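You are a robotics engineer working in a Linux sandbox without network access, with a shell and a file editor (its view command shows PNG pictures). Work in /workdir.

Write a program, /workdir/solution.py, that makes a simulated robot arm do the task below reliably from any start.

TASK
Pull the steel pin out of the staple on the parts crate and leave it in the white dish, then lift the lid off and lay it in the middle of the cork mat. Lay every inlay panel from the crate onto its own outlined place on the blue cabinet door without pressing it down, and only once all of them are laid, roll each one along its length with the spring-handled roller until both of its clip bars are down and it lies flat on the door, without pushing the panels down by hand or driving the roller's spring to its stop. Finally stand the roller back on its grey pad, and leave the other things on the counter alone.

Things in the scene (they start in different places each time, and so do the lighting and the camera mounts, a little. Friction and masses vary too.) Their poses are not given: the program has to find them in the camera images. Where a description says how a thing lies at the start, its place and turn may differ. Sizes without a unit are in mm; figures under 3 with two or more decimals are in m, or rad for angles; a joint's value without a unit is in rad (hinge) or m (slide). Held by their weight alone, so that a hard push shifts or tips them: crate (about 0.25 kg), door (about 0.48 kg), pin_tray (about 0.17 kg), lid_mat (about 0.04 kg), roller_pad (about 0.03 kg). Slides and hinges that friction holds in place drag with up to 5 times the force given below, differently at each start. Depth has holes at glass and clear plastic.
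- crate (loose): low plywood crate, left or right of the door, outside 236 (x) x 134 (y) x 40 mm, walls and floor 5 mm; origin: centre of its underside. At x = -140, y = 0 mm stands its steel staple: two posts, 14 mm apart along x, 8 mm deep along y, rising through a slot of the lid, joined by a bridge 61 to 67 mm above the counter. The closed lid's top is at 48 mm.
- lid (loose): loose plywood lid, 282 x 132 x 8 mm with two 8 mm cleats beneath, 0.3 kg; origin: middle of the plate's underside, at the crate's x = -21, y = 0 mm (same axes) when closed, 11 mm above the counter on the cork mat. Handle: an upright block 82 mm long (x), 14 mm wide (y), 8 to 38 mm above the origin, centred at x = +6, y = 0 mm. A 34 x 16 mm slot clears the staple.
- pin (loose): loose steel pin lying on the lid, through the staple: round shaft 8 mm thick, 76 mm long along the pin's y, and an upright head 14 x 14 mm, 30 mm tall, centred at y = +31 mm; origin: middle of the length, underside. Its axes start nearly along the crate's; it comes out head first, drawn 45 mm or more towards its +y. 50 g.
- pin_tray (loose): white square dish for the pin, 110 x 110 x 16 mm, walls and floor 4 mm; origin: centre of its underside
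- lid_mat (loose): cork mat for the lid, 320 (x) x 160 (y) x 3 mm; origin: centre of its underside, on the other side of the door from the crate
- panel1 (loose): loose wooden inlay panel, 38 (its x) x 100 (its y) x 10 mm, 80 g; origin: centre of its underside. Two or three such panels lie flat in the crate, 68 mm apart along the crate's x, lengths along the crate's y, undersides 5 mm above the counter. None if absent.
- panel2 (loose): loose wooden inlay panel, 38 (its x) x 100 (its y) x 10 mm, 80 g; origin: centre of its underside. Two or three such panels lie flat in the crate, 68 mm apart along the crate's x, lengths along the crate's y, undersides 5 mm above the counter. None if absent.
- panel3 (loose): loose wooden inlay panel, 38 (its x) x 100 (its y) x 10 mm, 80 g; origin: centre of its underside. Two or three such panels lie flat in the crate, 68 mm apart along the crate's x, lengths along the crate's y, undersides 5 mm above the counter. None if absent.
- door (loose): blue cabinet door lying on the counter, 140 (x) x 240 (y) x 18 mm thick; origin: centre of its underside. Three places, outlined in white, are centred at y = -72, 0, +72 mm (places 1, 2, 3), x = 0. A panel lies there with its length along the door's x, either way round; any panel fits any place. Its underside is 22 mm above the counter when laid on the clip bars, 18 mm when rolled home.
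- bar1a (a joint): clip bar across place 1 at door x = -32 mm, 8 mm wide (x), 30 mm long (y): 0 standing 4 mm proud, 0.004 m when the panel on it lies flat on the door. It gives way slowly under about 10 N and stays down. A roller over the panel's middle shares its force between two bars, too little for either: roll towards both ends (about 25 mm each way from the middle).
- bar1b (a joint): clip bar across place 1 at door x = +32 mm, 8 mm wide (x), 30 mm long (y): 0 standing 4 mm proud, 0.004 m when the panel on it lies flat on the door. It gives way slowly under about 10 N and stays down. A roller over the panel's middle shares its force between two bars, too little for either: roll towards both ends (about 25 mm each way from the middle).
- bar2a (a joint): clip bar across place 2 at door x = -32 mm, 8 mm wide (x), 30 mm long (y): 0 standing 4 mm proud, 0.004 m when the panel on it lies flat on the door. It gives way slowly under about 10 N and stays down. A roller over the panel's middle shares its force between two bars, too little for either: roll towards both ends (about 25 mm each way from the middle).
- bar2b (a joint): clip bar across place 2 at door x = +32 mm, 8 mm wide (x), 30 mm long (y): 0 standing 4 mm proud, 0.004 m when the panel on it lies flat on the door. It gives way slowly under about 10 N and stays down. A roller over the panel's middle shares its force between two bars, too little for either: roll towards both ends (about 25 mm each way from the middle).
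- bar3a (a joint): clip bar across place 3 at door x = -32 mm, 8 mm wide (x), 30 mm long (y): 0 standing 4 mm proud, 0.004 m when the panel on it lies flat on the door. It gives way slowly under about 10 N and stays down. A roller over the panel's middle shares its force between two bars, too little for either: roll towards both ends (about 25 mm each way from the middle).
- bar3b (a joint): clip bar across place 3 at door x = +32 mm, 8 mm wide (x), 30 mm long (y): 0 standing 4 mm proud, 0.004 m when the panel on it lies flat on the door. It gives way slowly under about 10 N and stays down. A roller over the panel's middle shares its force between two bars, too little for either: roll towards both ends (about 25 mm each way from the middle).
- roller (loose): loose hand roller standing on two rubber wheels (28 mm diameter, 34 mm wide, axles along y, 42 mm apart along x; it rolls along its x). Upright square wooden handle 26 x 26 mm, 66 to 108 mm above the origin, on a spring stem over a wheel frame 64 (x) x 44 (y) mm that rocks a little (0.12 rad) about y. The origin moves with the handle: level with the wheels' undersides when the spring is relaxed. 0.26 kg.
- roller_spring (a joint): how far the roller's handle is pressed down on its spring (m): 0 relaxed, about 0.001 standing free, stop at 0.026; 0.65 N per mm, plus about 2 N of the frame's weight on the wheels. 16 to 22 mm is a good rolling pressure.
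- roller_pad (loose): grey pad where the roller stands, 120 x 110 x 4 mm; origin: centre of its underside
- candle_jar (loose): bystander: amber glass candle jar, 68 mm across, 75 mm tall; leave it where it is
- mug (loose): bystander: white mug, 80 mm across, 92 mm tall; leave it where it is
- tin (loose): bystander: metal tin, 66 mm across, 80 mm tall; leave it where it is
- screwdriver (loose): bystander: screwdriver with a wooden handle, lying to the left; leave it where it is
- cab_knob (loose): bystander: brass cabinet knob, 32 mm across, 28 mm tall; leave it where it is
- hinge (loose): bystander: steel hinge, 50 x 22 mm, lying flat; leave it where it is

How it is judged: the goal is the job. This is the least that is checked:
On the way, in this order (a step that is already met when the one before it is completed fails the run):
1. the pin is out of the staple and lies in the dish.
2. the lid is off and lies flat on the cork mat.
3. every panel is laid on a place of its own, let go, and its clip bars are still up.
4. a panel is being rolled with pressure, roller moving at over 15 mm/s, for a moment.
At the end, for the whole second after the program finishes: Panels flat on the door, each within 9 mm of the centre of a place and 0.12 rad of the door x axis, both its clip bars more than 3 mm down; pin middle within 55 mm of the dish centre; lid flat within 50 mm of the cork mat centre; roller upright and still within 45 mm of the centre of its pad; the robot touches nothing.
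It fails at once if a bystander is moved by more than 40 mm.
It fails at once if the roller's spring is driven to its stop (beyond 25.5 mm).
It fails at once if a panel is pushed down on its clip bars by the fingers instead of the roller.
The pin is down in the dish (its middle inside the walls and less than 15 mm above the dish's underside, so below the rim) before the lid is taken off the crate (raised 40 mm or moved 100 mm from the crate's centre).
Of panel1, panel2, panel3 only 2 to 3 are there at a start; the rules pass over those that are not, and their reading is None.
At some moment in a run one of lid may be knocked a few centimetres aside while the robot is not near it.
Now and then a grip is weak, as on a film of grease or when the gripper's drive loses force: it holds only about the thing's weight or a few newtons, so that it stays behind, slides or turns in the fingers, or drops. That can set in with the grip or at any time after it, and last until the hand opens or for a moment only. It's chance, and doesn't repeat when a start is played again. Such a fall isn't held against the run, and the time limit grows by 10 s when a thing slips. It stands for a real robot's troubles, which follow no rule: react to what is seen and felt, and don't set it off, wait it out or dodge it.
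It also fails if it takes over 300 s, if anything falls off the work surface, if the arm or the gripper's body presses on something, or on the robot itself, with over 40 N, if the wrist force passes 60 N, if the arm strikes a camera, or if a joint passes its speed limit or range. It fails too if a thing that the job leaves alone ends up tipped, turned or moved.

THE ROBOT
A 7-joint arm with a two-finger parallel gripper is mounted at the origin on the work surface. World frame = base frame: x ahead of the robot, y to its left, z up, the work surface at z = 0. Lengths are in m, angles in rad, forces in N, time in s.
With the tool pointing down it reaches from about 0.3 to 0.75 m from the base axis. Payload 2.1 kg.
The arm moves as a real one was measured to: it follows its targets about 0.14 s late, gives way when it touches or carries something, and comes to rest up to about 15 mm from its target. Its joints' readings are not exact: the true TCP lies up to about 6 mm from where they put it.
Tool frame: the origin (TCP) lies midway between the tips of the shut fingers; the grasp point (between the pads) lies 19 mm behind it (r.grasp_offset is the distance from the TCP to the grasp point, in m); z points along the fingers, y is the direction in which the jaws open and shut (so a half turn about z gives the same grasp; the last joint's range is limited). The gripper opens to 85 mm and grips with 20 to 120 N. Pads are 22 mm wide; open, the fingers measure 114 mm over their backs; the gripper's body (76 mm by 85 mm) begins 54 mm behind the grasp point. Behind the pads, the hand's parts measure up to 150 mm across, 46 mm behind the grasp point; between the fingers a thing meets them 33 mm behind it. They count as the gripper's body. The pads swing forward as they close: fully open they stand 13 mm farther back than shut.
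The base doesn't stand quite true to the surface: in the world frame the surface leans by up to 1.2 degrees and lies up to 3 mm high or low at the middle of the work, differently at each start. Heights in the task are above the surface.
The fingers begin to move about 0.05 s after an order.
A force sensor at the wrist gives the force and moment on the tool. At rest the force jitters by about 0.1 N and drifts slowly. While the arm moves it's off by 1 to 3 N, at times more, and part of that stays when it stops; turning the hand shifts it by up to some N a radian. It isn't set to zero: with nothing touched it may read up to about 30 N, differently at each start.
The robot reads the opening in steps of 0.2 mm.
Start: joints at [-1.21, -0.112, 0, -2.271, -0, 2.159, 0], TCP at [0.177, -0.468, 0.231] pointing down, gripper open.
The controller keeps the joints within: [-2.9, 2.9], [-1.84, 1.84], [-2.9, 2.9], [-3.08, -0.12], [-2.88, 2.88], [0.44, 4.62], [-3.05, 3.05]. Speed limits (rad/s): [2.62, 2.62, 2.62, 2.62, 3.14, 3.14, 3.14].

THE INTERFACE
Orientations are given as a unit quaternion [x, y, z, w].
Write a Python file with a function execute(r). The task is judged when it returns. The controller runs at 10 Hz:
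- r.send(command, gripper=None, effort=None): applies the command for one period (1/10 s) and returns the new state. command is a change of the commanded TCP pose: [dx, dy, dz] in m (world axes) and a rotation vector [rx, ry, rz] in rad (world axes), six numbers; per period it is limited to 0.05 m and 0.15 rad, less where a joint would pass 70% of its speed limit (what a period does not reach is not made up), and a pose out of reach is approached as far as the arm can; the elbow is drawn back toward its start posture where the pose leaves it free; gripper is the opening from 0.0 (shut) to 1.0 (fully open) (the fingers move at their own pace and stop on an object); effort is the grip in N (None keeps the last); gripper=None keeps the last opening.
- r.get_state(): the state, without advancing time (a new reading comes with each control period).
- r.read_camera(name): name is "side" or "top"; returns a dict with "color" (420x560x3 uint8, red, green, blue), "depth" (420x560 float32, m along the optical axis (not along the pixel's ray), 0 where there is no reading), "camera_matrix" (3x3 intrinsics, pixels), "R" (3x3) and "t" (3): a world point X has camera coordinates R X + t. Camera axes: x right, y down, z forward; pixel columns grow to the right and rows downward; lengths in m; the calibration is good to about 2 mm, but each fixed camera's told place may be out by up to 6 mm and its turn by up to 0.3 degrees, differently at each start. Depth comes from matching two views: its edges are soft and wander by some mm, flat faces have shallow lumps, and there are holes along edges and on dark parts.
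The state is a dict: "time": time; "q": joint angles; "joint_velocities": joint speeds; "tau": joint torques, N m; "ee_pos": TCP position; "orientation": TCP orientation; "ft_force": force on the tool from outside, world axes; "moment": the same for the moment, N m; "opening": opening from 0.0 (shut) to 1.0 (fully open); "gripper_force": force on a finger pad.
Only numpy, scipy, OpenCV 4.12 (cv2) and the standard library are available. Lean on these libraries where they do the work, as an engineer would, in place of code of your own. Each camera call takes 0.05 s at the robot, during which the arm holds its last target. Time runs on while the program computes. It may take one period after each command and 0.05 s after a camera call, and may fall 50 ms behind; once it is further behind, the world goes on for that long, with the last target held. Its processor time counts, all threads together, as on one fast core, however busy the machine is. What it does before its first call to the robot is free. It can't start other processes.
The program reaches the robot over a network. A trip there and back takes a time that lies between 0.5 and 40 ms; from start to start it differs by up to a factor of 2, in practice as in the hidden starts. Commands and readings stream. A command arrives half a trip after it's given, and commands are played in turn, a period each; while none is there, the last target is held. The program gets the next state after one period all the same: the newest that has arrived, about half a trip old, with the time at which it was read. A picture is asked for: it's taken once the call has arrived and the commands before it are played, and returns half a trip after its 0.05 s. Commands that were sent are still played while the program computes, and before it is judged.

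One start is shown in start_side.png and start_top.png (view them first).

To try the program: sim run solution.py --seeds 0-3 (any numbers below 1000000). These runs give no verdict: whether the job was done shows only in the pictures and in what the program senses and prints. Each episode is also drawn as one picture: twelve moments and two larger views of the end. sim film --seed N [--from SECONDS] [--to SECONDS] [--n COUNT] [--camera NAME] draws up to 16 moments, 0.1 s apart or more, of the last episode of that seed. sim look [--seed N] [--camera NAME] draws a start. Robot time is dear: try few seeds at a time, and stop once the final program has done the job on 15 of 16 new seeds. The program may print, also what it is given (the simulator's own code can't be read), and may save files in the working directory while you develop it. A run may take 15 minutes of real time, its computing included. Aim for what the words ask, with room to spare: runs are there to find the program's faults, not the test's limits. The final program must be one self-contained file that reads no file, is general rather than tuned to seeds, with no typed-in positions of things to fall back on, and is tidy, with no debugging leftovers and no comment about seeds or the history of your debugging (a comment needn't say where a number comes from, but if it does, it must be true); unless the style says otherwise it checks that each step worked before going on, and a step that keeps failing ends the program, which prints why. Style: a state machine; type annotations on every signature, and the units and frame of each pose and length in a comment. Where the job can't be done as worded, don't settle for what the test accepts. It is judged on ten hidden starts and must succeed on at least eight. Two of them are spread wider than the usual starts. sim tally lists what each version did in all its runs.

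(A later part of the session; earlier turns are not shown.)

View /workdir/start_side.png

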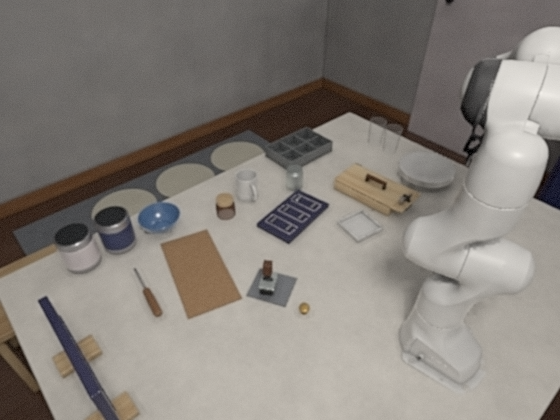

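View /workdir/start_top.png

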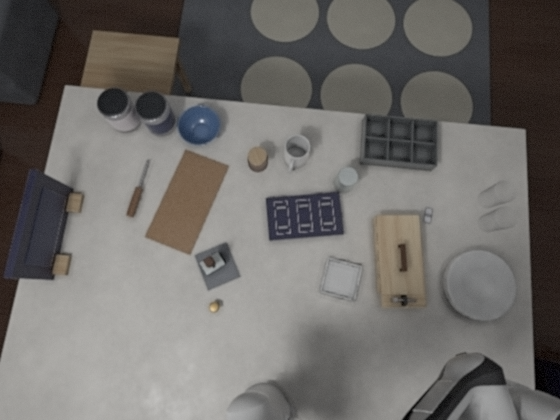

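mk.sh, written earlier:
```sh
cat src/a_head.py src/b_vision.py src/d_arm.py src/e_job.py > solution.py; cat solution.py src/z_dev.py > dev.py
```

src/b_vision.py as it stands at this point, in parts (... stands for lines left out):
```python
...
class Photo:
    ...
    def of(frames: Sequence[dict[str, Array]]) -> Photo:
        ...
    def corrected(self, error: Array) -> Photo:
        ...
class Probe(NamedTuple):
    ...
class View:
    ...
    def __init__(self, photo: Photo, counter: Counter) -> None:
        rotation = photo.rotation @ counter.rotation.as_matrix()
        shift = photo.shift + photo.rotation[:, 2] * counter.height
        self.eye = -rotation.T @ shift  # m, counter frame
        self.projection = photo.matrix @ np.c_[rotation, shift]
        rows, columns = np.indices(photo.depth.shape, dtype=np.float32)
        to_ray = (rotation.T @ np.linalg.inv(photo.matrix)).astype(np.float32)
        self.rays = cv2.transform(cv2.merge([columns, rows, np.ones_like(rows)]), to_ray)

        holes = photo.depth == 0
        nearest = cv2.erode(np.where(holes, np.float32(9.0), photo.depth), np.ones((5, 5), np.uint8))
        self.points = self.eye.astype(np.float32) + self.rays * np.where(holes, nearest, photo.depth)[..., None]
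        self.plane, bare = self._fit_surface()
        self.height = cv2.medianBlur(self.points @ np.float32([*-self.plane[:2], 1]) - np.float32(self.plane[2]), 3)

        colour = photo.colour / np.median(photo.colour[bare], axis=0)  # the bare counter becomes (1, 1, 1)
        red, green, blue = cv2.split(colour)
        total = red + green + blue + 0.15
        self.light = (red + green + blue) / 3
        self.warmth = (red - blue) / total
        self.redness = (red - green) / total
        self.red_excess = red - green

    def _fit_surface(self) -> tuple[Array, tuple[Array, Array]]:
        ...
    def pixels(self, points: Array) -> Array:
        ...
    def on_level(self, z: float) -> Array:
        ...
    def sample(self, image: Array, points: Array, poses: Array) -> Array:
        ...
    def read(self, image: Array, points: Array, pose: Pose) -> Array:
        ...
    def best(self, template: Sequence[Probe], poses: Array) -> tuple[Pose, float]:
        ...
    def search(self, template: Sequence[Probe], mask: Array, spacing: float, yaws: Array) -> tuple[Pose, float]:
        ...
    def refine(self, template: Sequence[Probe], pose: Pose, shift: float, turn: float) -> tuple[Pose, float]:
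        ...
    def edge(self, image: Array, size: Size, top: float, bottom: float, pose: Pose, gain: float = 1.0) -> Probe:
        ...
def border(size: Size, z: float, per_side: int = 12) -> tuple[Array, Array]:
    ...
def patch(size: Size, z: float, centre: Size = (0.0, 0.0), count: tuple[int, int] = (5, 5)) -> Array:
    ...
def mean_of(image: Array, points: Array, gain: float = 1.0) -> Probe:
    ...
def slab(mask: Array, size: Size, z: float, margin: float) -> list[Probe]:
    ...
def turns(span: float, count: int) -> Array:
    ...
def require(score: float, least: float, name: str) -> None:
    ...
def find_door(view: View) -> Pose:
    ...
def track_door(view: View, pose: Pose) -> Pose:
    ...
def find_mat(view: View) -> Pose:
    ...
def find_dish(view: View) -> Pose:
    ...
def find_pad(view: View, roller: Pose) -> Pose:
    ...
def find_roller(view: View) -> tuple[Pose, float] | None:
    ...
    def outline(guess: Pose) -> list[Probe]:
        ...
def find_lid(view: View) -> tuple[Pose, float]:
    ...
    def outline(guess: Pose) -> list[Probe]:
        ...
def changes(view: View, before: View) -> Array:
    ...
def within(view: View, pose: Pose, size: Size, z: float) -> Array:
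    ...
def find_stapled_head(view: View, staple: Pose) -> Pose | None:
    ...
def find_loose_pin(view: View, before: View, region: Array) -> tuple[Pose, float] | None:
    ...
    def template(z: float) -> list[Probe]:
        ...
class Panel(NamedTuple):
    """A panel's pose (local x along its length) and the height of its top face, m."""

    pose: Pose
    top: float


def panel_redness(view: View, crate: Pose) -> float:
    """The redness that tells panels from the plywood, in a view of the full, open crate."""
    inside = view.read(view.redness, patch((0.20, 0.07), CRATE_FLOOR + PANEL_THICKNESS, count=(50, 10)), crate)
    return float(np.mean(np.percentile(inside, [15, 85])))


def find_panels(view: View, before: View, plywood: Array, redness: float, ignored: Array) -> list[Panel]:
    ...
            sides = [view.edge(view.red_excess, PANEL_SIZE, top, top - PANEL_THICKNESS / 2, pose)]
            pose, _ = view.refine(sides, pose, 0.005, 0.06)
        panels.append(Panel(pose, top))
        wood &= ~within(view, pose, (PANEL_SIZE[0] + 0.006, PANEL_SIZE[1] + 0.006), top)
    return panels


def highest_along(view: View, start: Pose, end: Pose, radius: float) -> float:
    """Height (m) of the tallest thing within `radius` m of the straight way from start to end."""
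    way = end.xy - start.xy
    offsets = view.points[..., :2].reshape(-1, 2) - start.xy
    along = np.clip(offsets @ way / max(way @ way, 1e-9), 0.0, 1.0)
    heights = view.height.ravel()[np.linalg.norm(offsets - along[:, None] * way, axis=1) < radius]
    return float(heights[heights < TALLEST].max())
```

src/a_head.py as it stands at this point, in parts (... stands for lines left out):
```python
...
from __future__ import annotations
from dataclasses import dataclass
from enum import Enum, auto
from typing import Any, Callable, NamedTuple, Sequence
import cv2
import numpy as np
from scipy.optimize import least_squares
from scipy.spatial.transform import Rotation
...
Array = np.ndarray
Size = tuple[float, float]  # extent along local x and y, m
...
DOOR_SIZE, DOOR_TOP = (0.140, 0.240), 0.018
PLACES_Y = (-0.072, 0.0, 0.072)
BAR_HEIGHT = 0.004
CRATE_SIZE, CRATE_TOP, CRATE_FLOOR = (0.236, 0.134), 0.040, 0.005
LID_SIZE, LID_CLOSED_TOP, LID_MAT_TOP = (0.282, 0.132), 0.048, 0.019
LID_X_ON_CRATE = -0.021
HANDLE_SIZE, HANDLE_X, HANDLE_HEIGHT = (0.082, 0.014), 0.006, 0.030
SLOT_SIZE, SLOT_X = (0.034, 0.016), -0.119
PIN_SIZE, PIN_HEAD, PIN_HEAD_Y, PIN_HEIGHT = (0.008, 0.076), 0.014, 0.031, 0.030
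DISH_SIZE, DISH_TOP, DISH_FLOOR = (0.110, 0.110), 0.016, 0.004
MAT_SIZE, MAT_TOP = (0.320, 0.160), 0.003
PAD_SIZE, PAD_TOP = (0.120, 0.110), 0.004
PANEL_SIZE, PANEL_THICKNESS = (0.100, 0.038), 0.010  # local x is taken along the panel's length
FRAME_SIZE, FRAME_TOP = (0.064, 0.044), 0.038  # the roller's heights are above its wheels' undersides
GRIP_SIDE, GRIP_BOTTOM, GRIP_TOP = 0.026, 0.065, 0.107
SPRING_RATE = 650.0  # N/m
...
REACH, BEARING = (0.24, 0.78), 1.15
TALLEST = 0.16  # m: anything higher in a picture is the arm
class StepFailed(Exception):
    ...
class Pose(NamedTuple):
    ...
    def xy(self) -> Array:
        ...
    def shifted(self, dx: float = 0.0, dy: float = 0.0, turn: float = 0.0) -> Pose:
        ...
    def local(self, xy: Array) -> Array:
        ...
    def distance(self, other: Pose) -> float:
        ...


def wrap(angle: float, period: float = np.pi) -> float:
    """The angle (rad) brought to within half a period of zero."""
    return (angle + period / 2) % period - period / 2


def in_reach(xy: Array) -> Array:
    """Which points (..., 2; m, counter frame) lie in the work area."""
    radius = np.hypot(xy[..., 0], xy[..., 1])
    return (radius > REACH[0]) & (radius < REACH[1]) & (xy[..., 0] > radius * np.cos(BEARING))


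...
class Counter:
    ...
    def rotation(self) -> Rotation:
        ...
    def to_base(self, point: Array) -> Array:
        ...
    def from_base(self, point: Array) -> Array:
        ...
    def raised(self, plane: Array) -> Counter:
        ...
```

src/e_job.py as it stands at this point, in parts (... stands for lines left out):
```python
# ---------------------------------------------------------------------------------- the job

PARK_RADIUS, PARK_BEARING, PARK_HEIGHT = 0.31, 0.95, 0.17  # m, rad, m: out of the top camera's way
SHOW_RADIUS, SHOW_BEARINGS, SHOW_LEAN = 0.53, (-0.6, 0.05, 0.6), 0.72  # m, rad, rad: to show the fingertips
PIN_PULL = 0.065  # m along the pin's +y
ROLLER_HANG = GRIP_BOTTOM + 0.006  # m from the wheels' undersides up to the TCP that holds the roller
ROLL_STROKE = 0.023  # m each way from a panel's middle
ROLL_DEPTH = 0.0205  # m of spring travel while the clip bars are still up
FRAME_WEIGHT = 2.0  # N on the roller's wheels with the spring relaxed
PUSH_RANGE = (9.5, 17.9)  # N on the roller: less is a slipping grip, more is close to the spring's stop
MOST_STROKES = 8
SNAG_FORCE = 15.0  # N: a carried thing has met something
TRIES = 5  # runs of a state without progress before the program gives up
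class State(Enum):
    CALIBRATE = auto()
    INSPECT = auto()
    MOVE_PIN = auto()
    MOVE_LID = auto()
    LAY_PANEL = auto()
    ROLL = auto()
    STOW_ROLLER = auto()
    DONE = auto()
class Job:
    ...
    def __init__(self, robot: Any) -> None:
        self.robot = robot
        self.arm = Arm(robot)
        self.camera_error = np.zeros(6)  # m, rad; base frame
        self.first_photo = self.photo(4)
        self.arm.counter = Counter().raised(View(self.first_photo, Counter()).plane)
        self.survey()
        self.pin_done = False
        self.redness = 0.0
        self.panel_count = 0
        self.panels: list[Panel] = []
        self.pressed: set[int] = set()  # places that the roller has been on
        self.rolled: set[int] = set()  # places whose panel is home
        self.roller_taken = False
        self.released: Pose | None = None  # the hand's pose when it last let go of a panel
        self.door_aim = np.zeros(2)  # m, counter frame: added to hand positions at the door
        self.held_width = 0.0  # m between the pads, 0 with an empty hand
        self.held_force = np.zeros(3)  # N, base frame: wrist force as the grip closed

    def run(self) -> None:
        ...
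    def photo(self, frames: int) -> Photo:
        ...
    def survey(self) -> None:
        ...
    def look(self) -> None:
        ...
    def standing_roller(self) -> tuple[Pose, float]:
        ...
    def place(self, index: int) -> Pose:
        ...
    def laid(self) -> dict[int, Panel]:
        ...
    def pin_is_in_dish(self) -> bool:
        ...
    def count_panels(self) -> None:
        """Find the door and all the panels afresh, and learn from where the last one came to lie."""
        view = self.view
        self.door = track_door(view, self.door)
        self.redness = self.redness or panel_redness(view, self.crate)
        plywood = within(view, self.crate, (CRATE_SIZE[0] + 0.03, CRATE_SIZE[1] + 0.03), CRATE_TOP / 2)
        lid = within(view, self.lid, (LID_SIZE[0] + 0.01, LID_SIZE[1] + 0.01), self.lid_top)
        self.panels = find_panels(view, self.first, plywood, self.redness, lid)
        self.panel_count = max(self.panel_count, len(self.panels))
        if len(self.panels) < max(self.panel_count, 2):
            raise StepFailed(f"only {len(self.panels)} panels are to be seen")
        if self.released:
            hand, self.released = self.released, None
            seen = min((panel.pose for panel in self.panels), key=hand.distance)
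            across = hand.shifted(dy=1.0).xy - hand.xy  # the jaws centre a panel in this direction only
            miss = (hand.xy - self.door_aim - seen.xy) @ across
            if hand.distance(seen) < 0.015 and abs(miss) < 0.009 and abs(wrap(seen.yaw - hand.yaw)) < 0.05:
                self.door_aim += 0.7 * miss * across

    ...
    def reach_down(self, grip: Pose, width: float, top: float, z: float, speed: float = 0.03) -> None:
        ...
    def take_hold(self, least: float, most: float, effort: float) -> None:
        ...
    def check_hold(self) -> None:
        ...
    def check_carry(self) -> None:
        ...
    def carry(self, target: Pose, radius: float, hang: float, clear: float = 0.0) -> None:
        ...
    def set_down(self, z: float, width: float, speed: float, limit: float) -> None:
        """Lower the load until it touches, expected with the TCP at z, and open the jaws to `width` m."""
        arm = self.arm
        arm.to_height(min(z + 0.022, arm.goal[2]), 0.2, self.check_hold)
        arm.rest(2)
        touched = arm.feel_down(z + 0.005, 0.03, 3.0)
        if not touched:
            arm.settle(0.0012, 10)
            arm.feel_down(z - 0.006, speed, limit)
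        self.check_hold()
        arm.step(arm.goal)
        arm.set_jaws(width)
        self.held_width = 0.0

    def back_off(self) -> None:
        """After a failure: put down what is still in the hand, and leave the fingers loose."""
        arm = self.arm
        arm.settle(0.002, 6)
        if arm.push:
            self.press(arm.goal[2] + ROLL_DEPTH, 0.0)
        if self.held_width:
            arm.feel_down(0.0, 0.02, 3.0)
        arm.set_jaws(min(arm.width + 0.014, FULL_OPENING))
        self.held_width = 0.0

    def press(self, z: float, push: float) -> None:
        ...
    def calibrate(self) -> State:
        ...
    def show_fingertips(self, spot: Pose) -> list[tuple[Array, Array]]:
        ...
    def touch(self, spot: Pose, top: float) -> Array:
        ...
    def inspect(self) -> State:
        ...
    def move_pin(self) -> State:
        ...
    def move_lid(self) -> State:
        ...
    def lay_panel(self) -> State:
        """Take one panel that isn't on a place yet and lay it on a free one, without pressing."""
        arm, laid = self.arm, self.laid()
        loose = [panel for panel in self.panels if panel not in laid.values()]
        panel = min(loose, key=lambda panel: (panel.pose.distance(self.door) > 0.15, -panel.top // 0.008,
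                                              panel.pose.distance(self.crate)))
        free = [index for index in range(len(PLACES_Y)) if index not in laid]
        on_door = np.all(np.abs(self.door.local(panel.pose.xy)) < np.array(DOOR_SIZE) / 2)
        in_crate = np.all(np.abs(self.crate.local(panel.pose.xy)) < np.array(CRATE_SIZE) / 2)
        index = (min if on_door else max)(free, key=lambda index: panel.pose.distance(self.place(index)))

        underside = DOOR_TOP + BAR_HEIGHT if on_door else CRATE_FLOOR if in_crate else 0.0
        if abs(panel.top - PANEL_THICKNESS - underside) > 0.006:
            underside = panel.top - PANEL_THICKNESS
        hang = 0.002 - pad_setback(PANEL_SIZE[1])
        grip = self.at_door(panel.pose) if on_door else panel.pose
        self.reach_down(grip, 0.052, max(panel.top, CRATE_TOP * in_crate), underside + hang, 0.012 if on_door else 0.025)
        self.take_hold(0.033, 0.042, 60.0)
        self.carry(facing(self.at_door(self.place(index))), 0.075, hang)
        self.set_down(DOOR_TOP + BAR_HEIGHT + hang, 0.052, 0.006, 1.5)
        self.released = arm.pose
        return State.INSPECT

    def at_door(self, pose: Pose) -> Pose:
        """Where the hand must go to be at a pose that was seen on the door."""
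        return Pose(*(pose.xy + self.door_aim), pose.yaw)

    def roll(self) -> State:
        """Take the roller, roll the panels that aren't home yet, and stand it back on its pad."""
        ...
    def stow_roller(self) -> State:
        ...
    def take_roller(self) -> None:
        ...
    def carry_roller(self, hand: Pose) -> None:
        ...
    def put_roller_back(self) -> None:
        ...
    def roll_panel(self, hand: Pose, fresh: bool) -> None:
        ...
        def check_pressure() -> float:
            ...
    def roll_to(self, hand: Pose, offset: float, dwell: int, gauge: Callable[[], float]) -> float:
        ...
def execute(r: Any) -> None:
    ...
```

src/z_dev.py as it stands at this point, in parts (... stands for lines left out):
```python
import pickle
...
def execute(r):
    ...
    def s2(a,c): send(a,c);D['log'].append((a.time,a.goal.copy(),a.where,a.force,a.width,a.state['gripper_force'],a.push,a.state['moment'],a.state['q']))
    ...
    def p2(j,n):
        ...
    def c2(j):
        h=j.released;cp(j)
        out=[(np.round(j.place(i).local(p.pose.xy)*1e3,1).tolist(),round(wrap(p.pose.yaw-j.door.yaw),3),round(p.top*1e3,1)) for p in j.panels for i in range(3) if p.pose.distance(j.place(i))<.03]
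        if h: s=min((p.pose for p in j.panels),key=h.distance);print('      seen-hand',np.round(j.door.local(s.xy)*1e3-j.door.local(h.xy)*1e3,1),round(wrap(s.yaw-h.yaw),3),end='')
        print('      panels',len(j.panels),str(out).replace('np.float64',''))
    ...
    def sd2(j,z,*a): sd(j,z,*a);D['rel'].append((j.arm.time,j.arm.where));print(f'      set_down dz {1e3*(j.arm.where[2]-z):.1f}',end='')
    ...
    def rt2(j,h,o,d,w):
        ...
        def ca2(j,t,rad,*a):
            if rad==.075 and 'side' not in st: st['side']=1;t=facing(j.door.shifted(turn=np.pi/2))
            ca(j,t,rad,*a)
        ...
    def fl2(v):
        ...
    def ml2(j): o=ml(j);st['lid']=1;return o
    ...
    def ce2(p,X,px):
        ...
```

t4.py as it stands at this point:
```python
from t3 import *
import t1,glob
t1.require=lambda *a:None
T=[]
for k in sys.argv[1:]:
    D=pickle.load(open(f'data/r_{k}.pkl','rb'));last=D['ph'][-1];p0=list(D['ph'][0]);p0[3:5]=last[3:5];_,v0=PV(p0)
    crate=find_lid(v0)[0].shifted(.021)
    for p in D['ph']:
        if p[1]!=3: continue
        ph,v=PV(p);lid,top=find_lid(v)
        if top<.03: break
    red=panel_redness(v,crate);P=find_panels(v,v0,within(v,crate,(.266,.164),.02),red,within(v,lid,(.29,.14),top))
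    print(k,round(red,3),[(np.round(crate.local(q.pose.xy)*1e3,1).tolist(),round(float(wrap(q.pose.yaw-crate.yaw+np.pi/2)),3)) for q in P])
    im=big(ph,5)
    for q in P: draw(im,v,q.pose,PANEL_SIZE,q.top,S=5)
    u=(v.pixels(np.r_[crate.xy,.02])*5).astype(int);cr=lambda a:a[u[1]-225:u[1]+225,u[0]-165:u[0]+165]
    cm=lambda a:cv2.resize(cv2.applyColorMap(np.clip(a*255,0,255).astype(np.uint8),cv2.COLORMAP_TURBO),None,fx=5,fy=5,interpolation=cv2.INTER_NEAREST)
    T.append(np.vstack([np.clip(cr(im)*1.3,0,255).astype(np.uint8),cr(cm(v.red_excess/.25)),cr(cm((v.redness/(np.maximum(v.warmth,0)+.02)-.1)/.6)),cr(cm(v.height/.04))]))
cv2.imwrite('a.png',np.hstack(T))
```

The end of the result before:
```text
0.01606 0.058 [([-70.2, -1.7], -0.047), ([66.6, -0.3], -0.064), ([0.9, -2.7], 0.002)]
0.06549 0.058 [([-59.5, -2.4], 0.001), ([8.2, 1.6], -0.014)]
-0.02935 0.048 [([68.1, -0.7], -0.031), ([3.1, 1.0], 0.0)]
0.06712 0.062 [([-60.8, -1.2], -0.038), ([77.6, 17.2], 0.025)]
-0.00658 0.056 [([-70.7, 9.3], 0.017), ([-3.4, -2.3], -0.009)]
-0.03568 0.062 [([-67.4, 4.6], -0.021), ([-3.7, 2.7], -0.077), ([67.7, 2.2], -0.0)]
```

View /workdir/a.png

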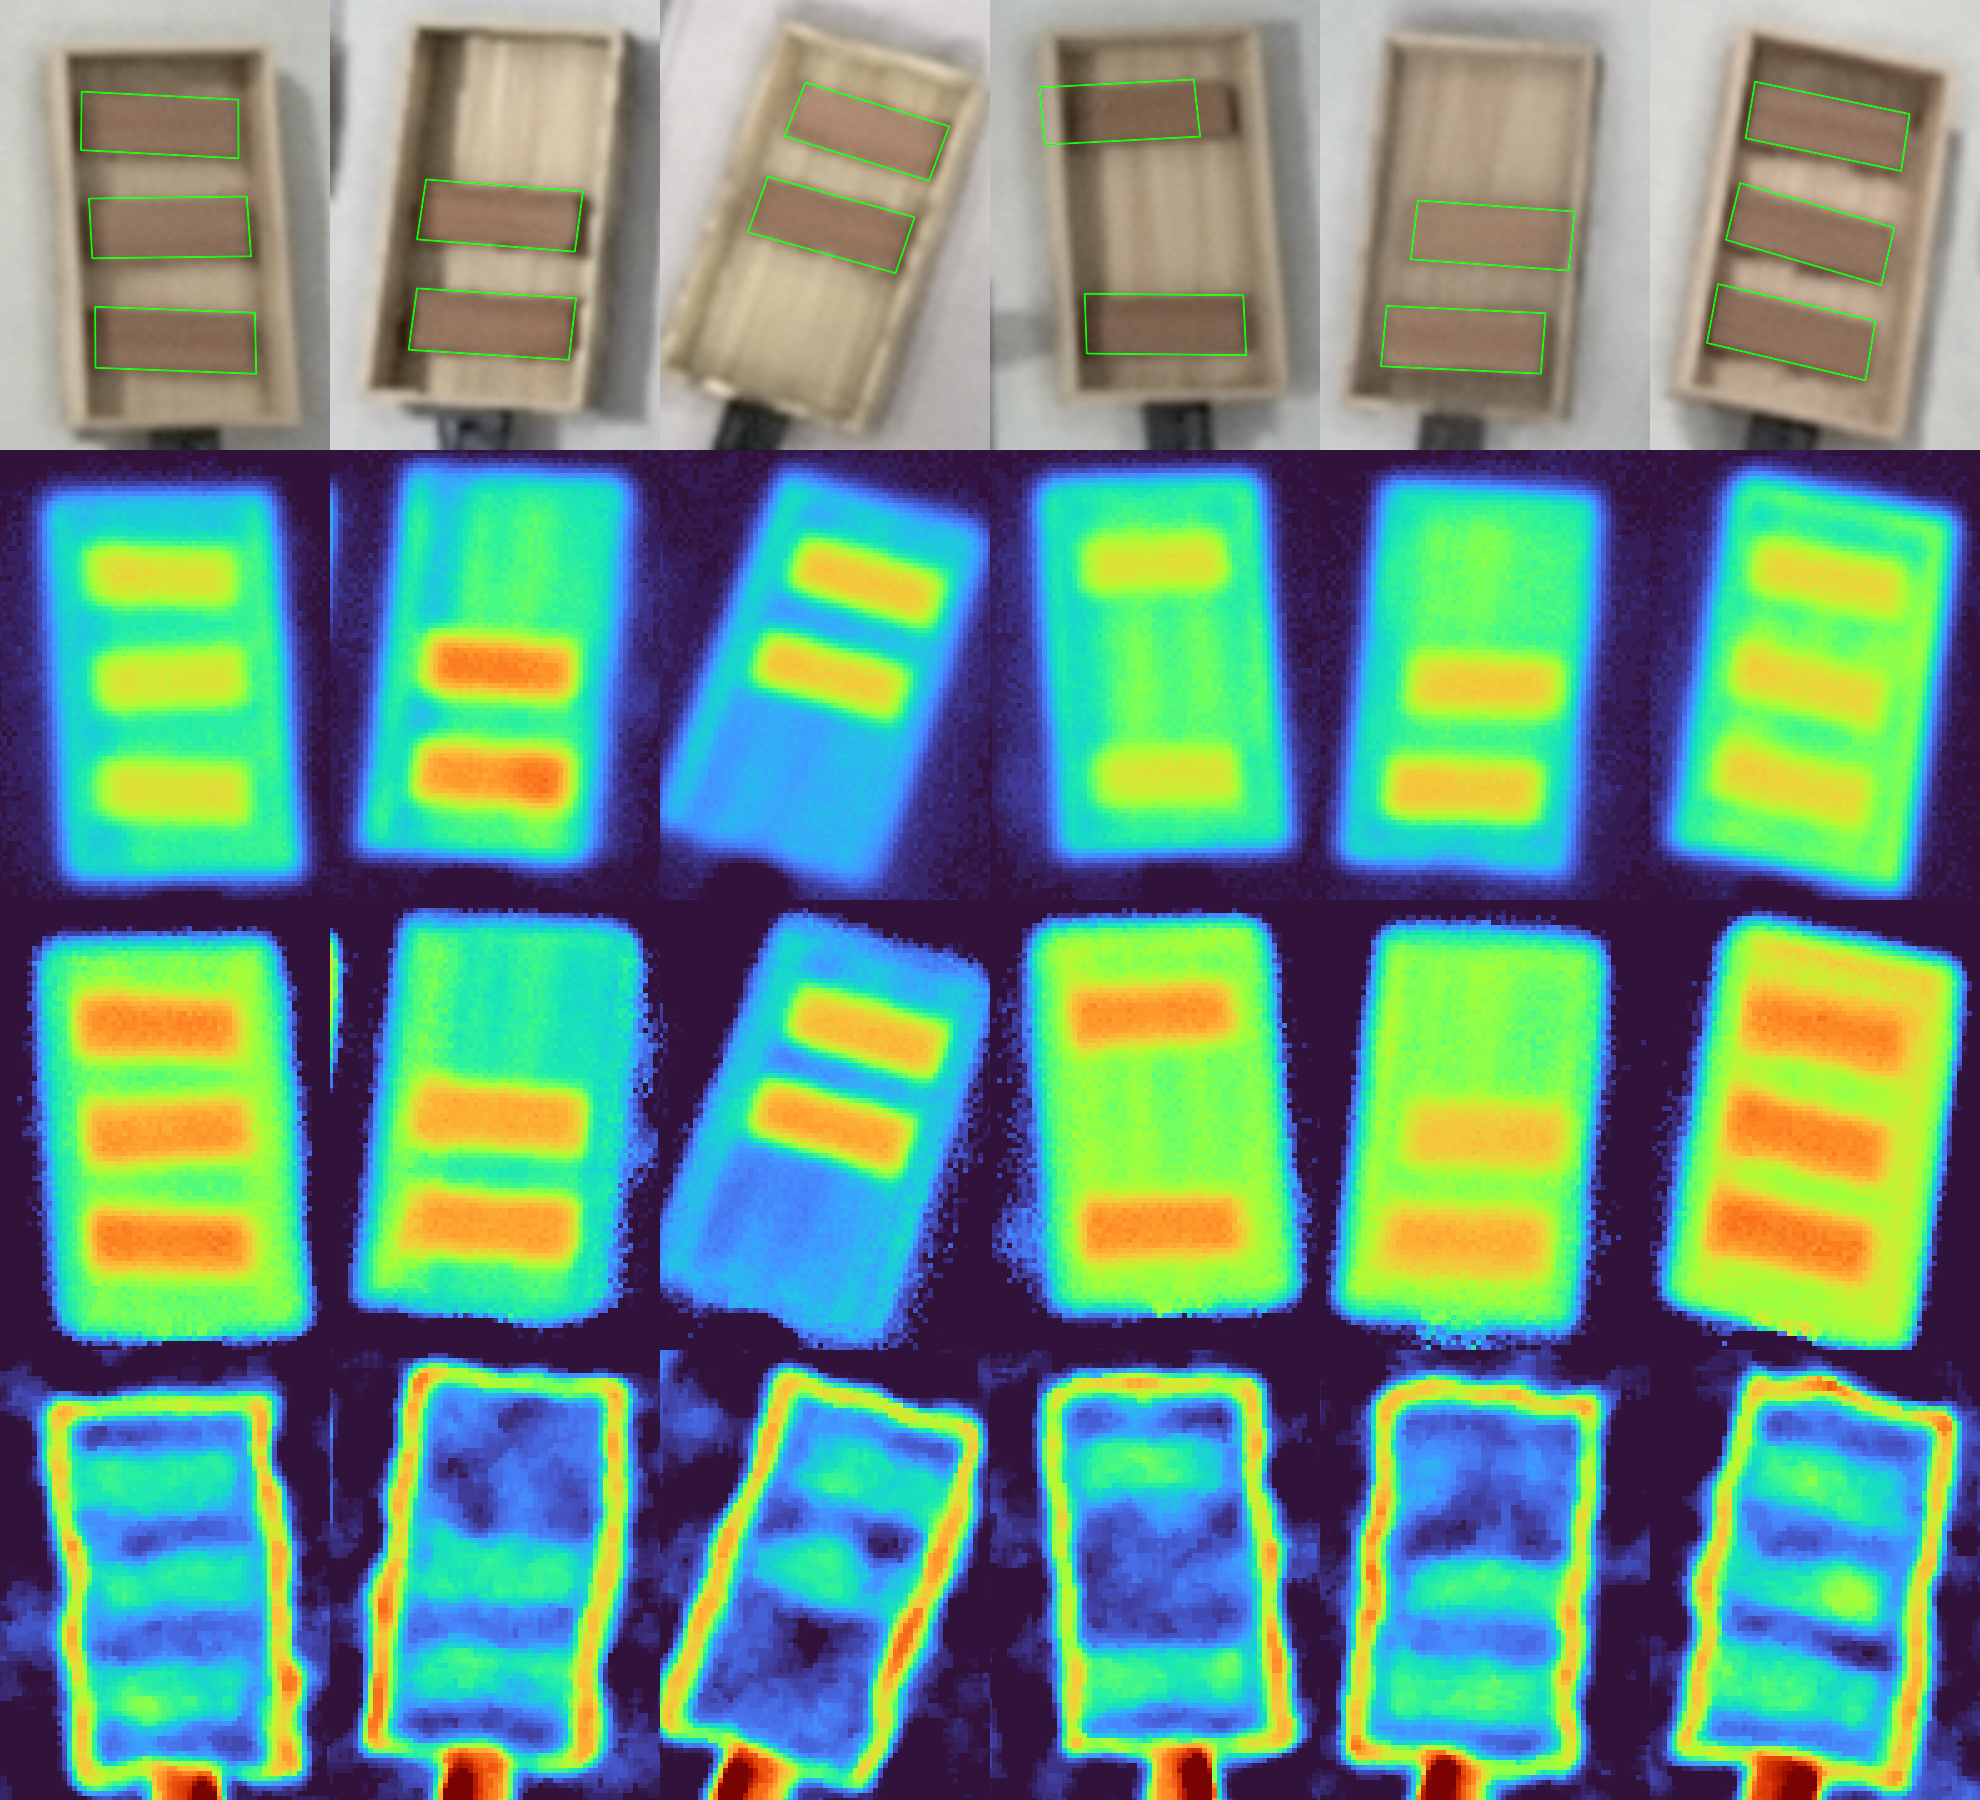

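```bash
cd /workdir; python3 - <<'E'
s=open('src/b_vision.py').read()
s=s.replace("        self.redness = (red - green) / total\n        self.red_excess = red - green\n","        self.redness = red - green\n")
a=s.index('def panel_redness');b=s.index('def highest_along')
s=s[:a]+'''def track_crate(view: View, pose: Pose) -> Pose:
    """The open crate's exact pose, given one within about two centimetres of it."""
    wood = np.minimum(view.warmth, 0.08)
    return view.refine([view.edge(wood, CRATE_SIZE, CRATE_TOP, 0.0, pose)], pose, 0.015, 0.09)[0]


def wood_shades(view: View, crate: Pose) -> tuple[float, float]:
    """The redness of the plywood and of the panels, in a view of the full, open crate."""
    inside = view.read(view.redness, patch((0.20, 0.07), CRATE_FLOOR + PANEL_THICKNESS, count=(50, 10)), crate)
    plywood, panel = np.percentile(inside, [20, 88])
    return float(plywood), float(panel)


def find_panels(view: View, before: View, crate: Pose, shades: tuple[float, float], ignored: Array) -> list[Panel]:
    """Reddish boards, outside the `ignored` pixels, that were not in the earlier view."""
    in_crate = within(view, crate, (CRATE_SIZE[0] + 0.02, CRATE_SIZE[1] + 0.02), CRATE_TOP / 2)
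    fresh = (np.abs(view.height - before.height) > 0.005) | (changes(view, before) > 0.15)
    reddish = view.redness > np.where(in_crate, np.mean(shades), 0.5 * shades[1])
    wood = reddish & fresh & (view.height > 0.004) & (view.height < 0.07) & ~ignored
    panels: list[Panel] = []
    while len(panels) < len(PLACES_Y):
        core = cv2.erode(wood.astype(np.uint8), np.ones((5, 5), np.uint8)) > 0
        pose, score = view.search(slab(wood, PANEL_SIZE, 0.022, 0.005), core, 0.007, turns(np.pi, 24))
        if score < 0.4:
            break
        redness = np.maximum(view.redness, shades[0] * lies_on(pose, crate, CRATE_SIZE))
        for _ in range(2):
            top = float(np.median(view.read(view.height, patch((0.07, 0.022), 0.022, count=(12, 4)), pose)))
            sides = [view.edge(redness, PANEL_SIZE, top, top - PANEL_THICKNESS / 2, pose)]
            pose, _ = view.refine(sides, pose, 0.005, 0.06)
        panels.append(Panel(pose, top))
        wood &= ~within(view, pose, (PANEL_SIZE[0] + 0.006, PANEL_SIZE[1] + 0.006), top)
    return panels


'''+s[b:]
open('src/b_vision.py','w').write(s)
s=open('src/a_head.py').read()
s=s.replace('def in_reach','''def lies_on(thing: Pose, support: Pose, size: Size) -> bool:
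    """Whether the thing's middle is over a rectangle of the given size (m)."""
    return bool(np.all(np.abs(support.local(thing.xy)) < np.array(size) / 2))


def in_reach''')
open('src/a_head.py','w').write(s)

s=open('src/e_job.py').read()
s=s.replace("        self.redness = 0.0\n","        self.shades: tuple[float, float] | None = None\n")
a=s.index('        self.redness = self.redness or');b=s.index('        self.panel_count = max')
s=s[:a]+'''        self.crate = track_crate(view, self.crate)
        self.shades = self.shades or wood_shades(view, self.crate)
        lid = within(view, self.lid, (LID_SIZE[0] + 0.01, LID_SIZE[1] + 0.01), self.lid_top)
        self.panels = find_panels(view, self.first, self.crate, self.shades, lid)
'''+s[b:]
a=s.index("        on_door = np.all");b=s.index("    def at_door")
s=s[:a]+'''        on_door, in_crate = lies_on(panel.pose, self.door, DOOR_SIZE), lies_on(panel.pose, self.crate, CRATE_SIZE)
        index = (min if on_door else max)(free, key=lambda index: panel.pose.distance(self.place(index)))

        underside = DOOR_TOP + BAR_HEIGHT if on_door else CRATE_FLOOR if in_crate else 0.0
        if abs(panel.top - PANEL_THICKNESS - underside) > 0.006:
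            underside = panel.top - PANEL_THICKNESS
        hang = 0.002 - pad_setback(PANEL_SIZE[1])
        middle = self.at_door(panel.pose) if on_door else panel.pose
        grip = middle
        along, across = middle.local(self.crate.shifted(LID_X_ON_CRATE + SLOT_X).xy)
        if abs(across) < 0.10 and abs(along) < STAPLE_BERTH:
            grip = middle.shifted(along - np.copysign(STAPLE_BERTH, along))
        self.reach_down(grip, PANEL_JAWS, max(panel.top, CRATE_TOP * in_crate), underside + hang,
                        0.012 if on_door else 0.025)
        self.take_hold(0.033, 0.042, 80.0)
        offset = arm.pose.local(middle.xy)[0]
        self.carry(facing(self.at_door(self.place(index))).shifted(-offset), 0.08, hang)
        self.set_down(DOOR_TOP + BAR_HEIGHT + hang, PANEL_JAWS, 0.006, 1.5)
        self.released = arm.pose.shifted(offset)
        return State.INSPECT

'''+s[b:]
s=s.replace("ROLLER_HANG = GRIP","PANEL_JAWS = 0.052  # m: the fingers pass between a panel and its neighbours or the crate's wall\nSTAPLE_BERTH = 0.027  # m, sideways, for the hand's knuckles to pass the staple\nROLLER_HANG = GRIP")
s=s.replace("# the hand's pose when it last let go of a panel","# where, by the joints, a panel has just been let go")
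s=s.replace('''        arm.set_jaws(width)
        self.held_width = 0.0
''','''        self.let_go(width)

    def let_go(self, width: float) -> None:
        """Open the jaws to `width` m, or to a little less than there is room for."""
        self.arm.set_jaws(width, 20.0)
        if self.arm.width < width - 0.002:
            self.arm.set_jaws(max(self.arm.width - 0.003, 0.0))
        self.held_width = 0.0
''')
s=s.replace('''        arm.set_jaws(min(arm.width + 0.014, FULL_OPENING))
        self.held_width = 0.0
''','''            self.let_go(arm.width + 0.014)
        elif arm.jaws == 0.0:
            self.let_go(min(arm.width + 0.014, FULL_OPENING))
''')
open('src/e_job.py','w').write(s)
s=open('src/z_dev.py').read().replace("rad==.075 and 'side' not in st: st['side']=1;t=facing(j.door.shifted(turn=np.pi/2))","j.arm.width>.03 and 'side' not in st: st['side']=1;t=facing(j.door.shifted(0,.036,turn=np.pi/2))")
s=s.replace("if h: s=min((p.pose for p in j.panels),key=h.distance);","if h: s=min((p.pose for p in j.panels),key=h.distance);D.setdefault('gt',[]).append((len(D['ph'])-1,tuple(h)));")
open('src/z_dev.py','w').write(s)
s=open('t4.py').read()
s=s.replace("red=panel_redness(v,crate);P=find_panels(v,v0,within(v,crate,(.266,.164),.02),red,","c0=crate;crate=track_crate(v,crate);print(np.round(c0.local(crate.xy)*1e3,1),end='');red=wood_shades(v,crate);P=find_panels(v,v0,crate,red,").replace("round(red,3)","np.round(red,3)").replace("v.red_excess","v.redness").replace("    u=(v.pix","    draw(im,v,crate,CRATE_SIZE,.04,S=5)\n    u=(v.pix").replace(",cr(cm((v.redness/(np.maximum(v.warmth,0)+.02)-.1)/.6)),cr(cm(v.height/.04))","")
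open('t4.py','w').write(s)
E
python3 t4.py 0.01606 0.06549 -0.02935 0.06712 -0.00658 -0.03568 | sed 's/[a-z ]*:[0-9.]* //g'; sh mk.sh;  sim run dev.py --seeds 4-7
```

View /workdir/a.png

```text
[-9.6  3.3]0.01606 [0.094 0.148] [([75.7, -6.7], -0.046), ([-60.9, -4.5], -0.057), ([10.1, -10.3], 0.038)]
[ 4.5 -4.3]0.06549 [0.099 0.181] [([-64.7, 2.2], -0.025), ([3.3, 7.6], -0.038)]
[-5.5 -0.2]-0.02935 [0.057 0.157] [([74.0, -0.4], -0.03), ([8.5, 1.0], 0.013)]
[ 5.  -3.6]0.06712 [0.104 0.145] [([74.0, 4.5], -0.023), ([-65.9, 6.0], 0.03)]
[-4.1  7.6]-0.00658 [0.103 0.158] [([-65.2, 2.5], 0.036), ([2.5, -4.1], 0.062)]
[-6.6  0.8]-0.03568 [0.11  0.153] [([3.5, 1.4], -0.071), ([-60.7, 1.0], -0.062), ([73.1, -2.0], -0.014)]
seed 4: ran (166.79 s, 0.13 s of it while the program computed)
  peaks (forces smoothed over 0.04 s; joint_speed as a share of its limit): {'wrist_N': 14.13, 'joint_speed': 0.46}
  printed:
    cal [[0.44, -0.32], [0.44, -0.01], [0.4, 0.25]] [[-0.01, -0.33], [0.4, 0.04], [-0.39, 0.22]]
     27.4 s  next: MOVE_PIN
          set_down dz -6.6 45.1 s  next: MOVE_LID
          set_down dz -1.6      lid-hand [-4.1 -0.2] y -0.24      panels 2 []
     62.7 s  next: LAY_PANEL
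          set_down dz -4.3      seen-hand [0.3 2.4] 0.015      panels 2 []
     80.3 s  next: LAY_PANEL
          set_down dz 4.1      seen-hand [ 1.2 -0.8] -0.014      panels 2 [([4.2, -1.1], (-0.008), 32.4)]
     94.8 s  next: LAY_PANEL
          set_down dz 0.8      seen-hand [ 3.8 -1.6] -0.006      panels 2 [([3.6, -0.7], (-0.007), 29.4), ([4.5, -1.4], (-0.003), 32.2)]
    111.1 s  next: ROLL
    [22 sink 1.5 F 14.8-16.2 2.3s] [22 sink 3.4 F 13.6-15.3 3.1s] [22 sink 3.1 F 12.9-14.4 3.0s] [22 sink 4.1 F 12.2-13.8 3.0s] [22 sink 3.7 F 12.2-13.8 3.1s] v 28 start 104.0
    [22 sink 1.9 F 14.6-16.6 2.3s] [22 sink 3.6 F 13.4-15.1 3.1s] [22 sink 3.8 F 12.4-14.4 3.1s] v 26 start 103.5
          set_down dz -0.3      panels 2 [([2.6, -1.4], (-0.008), 29.5), ([3.8, -1.4], (-0.008), 26.9)]
    165.2 s  next: DONE
    cam [ 5.  -0.3  9.2  0.2 -2.3  5.8] depth plane -5.1 lid 3
    roller-hand [-0.9  0.5] yaw 1.6 0.021
    key -0.02935
seed 5: stopped at 320.01 s: out of time (320.01 s, 0.07 s of it while the program computed)
  peaks (forces smoothed over 0.04 s; joint_speed as a share of its limit): {'wrist_N': 13.55, 'joint_speed': 0.46}
  printed:
    cal [[0.46, -0.4], [0.51, 0.03], [0.47, 0.24]] [[0.11, -0.21], [0.05, -0.02], [-0.17, 0.18]]
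     28.3 s  next: MOVE_PIN
          set_down dz -0.5 49.6 s  next: MOVE_LID
          set_down dz 0.3      lid-hand [-0.2 -2.8] y 0.42      panels 2 []
     69.2 s  next: LAY_PANEL
          set_down dz -3.1      seen-hand [ -1.2 -11.3] -0.028      panels 2 [([-1.3, 5.5], (1.544), 28.2)]
     90.3 s  next: LAY_PANEL
          set_down dz 4.3      seen-hand [ 1.6 -2.6] 0.017      panels 2 [([5.1, -3.4], (0.021), 30.0)]
    106.4 s  next: LAY_PANEL
          set_down dz 5.7      seen-hand [-0.3 -2.3] 0.006      panels 2 [([3.8, -1.0], (0.01), 29.6)]
    119.9 s  next: LAY_PANEL
    127.2 s  LAY_PANEL failed: it slipped out of the fingers
          panels 2 [([4.0, -0.9], (0.023), 30.0)]
    131.3 s  next: LAY_PANEL
          set_down dz -0.3      seen-hand [-7.8 -1.4] 0.026      panels 2 [([-3.1, 0.8], (0.02), 33.6), ([5.3, -0.7], (-0.016), 30.0)]
    147.7 s  next: LAY_PANEL
          set_down dz 0.6      seen-hand [-2.3 -1.6] 0.019      panels 2 [([-3.8, 0.5], (0.027), 32.6), ([-2.6, 0.2], (0.025), 29.5)]
    163.2 s  next: ROLL
    [22 sink 1.6 F 14.6-15.8 2.0s] [22 sink 3.7 F 13.4-15.5 3.1s] [22 sink 3.6 F 12.6-13.8 3.1s] v 29 start 103.3
    [22 sink 1.7 F 14.7-16.3 2.0s] [22 sink 4.0 F 13.2-15.7 3.0s] [22 sink 4.1 F 12.4-13.7 3.1s] v 29 start 103.6
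          set_down dz -0.5      panels 2 [([-7.1, 0.4], (0.014), 30.6), ([-6.3, 4.5], (0.027), 26.2)]
    211.2 s  next: LAY_PANEL
          set_down dz 0.3      seen-hand [ 1.8 -2.2] -0.012      panels 2 [([-6.2, 0.6], (0.014), 30.1), ([4.8, -0.7], (-0.009), 27.0)]
    225.6 s  next: ROLL
    [22 sink 1.0 F 14.9-16.2 2.3s] [22 sink 1.2 F 14.6-15.9 3.1s] [22 sink 1.2 F 13.8-15.1 3.1s] v 28 start 100.3
    [23 sink 0.8 F 14.9-16.1 2.0s] [22 sink 1.3 F 14.6-16.2 3.1s] [22 sink 0.8 F 13.9-15.0 3.1s] v 28 start 100.0
          set_down dz 2.5      panels 2 [([-10.2, 1.1], (0.027), 30.7), ([-4.5, 7.5], (0.024), 25.6)]
    274.0 s  next: LAY_PANEL
          set_down dz -4.1      seen-hand [ 1.9 -0.9] 0.024      panels 2 [([-9.7, 1.8], (0.028), 30.2), ([2.4, 4.1], (0.03), 26.5)]
    289.3 s  next: LAY_PANEL
          set_down dz 0.6      seen-hand [ 1.  -2.5] -0.01      panels 2 [([4.7, -0.8], (-0.003), 27.3), ([3.1, 3.7], (0.041), 26.2)]
    304.1 s  next: ROLL
    cam [ 2.4  0.1  9.2 -1.  -1.5  4. ] depth plane 6.9 lid 3
    roller-hand [-207.1 -168.1] yaw -0.03 -1.555
    key 0.06712
seed 6: ran (192.04 s, 0.16 s of it while the program computed)
  peaks (forces smoothed over 0.04 s; joint_speed as a share of its limit): {'wrist_N': 13.29, 'joint_speed': 0.44}
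  printed:
    cal [[0.45, -0.25], [0.51, -0.03], [0.44, 0.32]] [[-0.11, -0.02], [0.29, -0.03], [-0.19, 0.0]]
     30.2 s  next: MOVE_PIN
          set_down dz -0.7 47.0 s  next: MOVE_LID
          set_down dz 1.3      lid-hand [-1.3 -1.9] y -0.41      panels 2 []
     64.6 s  next: LAY_PANEL
          set_down dz -3.3      seen-hand [-0.9 -3.7] -0.01      panels 2 []
     84.8 s  next: LAY_PANEL
          set_down dz 4.2      seen-hand [-0.   0.5] 0.007      panels 2 [([3.7, 0.0], (0.001), 31.7)]
    100.4 s  next: LAY_PANEL
          set_down dz -0.3      seen-hand [ 3.6 -0.6] -0.002      panels 2 [([4.1, -0.2], (-0.006), 30.9), ([5.2, -1.2], (-0.005), 32.6)]
    119.1 s  next: LAY_PANEL
          set_down dz 0.1      seen-hand [-0.3 -0.4] 0.018      panels 2 [([0.0, -0.3], (0.021), 33.4), ([4.1, -0.4], (-0.005), 31.6)]
    134.4 s  next: ROLL
    [21 sink 3.1 F 13.5-16.0 2.0s] [22 sink 3.9 F 13.2-15.1 3.0s] [22 sink 4.1 F 12.4-14.1 3.1s] v 30 start 103.0
    [22 sink 3.3 F 13.7-15.4 2.0s] [22 sink 3.2 F 12.9-14.4 3.0s] [22 sink 4.2 F 12.7-13.7 3.1s] [22 sink 3.3 F 12.5-14.0 3.1s] [22 sink 4.0 F 12.1-13.5 3.1s] [22 sink 3.4 F 12.3-14.0 3.1s] v 28 start 102.7
          set_down dz -0.2      panels 2 [([-1.3, -0.6], (-0.005), 29.6), ([4.0, 0.8], (0.024), 28.2)]
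    190.4 s  next: DONE
    cam [ 4.1  0.9  4.7  1.2 -1.7 -0.3] depth plane 6.5 lid 4
    roller-hand [-0.6 -0.5] yaw -1.42 0.002
    key -0.00658
seed 7: stopped at 310.01 s: out of time (310.01 s, 0.07 s of it while the program computed)
  peaks (forces smoothed over 0.04 s; joint_speed as a share of its limit): {'wrist_N': 14.13, 'joint_speed': 0.46}
  printed:
    cal [[0.46, -0.4], [0.51, 0.03], [0.44, 0.34]] [[0.07, 0.11], [0.11, -0.17], [-0.19, 0.01]]
     28.7 s  next: MOVE_PIN
          set_down dz -1.4 46.9 s  next: MOVE_LID
          set_down dz 0.8      lid-hand [-3.1 -0.1] y 0.28      panels 3 []
     65.3 s  next: LAY_PANEL
          set_down dz -4.8      seen-hand [ 0.9 -1.1] -0.018      panels 3 []
     86.8 s  next: LAY_PANEL
          set_down dz 3.5      seen-hand [ 2.3 -2.7] 0.004      panels 3 [([4.6, -3.0], (0.006), 30.3)]
    102.6 s  next: LAY_PANEL
          set_down dz 0.0      seen-hand [ 0.4 -1.1] 0.002      panels 3 [([-1.0, 0.9], (0.007), 30.6)]
    118.0 s  next: LAY_PANEL
          set_down dz -0.6      seen-hand [-0.2 -0. ] 0.04      panels 3 [([-0.9, 0.2], (0.022), 30.2), ([-0.3, 0.6], (0.042), 29.8)]
    135.0 s  next: LAY_PANEL
          set_down dz 0.4      seen-hand [-1.3 -0.2] 0.013      panels 3 [([-0.7, 0.6], (0.022), 29.7), ([-0.6, -0.3], (0.013), 27.3), ([0.5, 0.7], (0.039), 28.1)]
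    152.5 s  next: ROLL
    [22 sink 2.7 F 14.5-16.3 2.2s] [22 sink 3.4 F 13.4-14.6 3.0s] [22 sink 4.3 F 12.7-14.3 3.1s] [22 sink 4.1 F 12.1-13.7 3.1s] v 29 start 101.4
    [22 sink 2.9 F 14.4-16.6 2.2s] [22 sink 3.2 F 12.9-14.5 3.0s] [22 sink 4.0 F 12.7-14.6 3.1s] [22 sink 3.7 F 12.3-13.3 3.1s] v 29 start 101.5
    [22 sink 2.8 F 14.4-16.6 2.2s] [22 sink 3.4 F 13.1-14.4 3.0s] [22 sink 3.9 F 12.7-14.2 3.1s] [22 sink 4.0 F 11.9-13.8 3.1s] v 29 start 102.1
          set_down dz -0.5      panels 3 [([-6.9, 2.5], (0.023), 26.1), ([-4.0, 2.0], (0.046), 25.2), ([-3.6, -3.3], (-0.005), 24.4)]
    228.6 s  next: LAY_PANEL
          set_down dz 0.9      seen-hand [ 1.6 -1.4] 0.007      panels 3 [([3.8, -2.0], (0.011), 26.6), ([-2.8, -2.8], (0.009), 25.2), ([-3.5, 2.3], (0.023), 24.8)]
    242.5 s  next: ROLL
    [22 sink 2.4 F 13.8-15.1 2.3s] [22 sink 2.6 F 13.1-14.6 3.1s] [22 sink 2.7 F 13.5-14.7 3.1s] v 28 start 96.7
          set_down dz -3.8      panels 3 [([7.6, -2.5], (-0.006), 26.4), ([-4.2, 1.8], (0.01), 25.3), ([-3.3, -2.8], (0.006), 25.0)]
    276.7 s  next: LAY_PANEL
          set_down dz 0.6      seen-hand [ 1.4 -1.2] -0.015      panels 3 [([0.4, 0.0], (-0.018), 26.0), ([-3.5, 1.9], (0.007), 25.6), ([-3.9, -3.4], (0.003), 24.5)]
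    291.2 s  next: ROLL
    [22 sink 0.2 F 15.5-17.0 2.2s] cam [ 2.6  1.  10.5  0.9 -1.5 -1.3] depth plane 9.8 lid 1
    roller-hand [-238.3  137.3] yaw -0.11 -1.53
    key -0.03568
seed 4 drawn, picture: /workdir/pics/film_32_4.png
seed 5 drawn, picture: /workdir/pics/film_32_5.png
seed 6 drawn, picture: /workdir/pics/film_32_6.png
seed 7 drawn, picture: /workdir/pics/film_32_7.png
4 run
```

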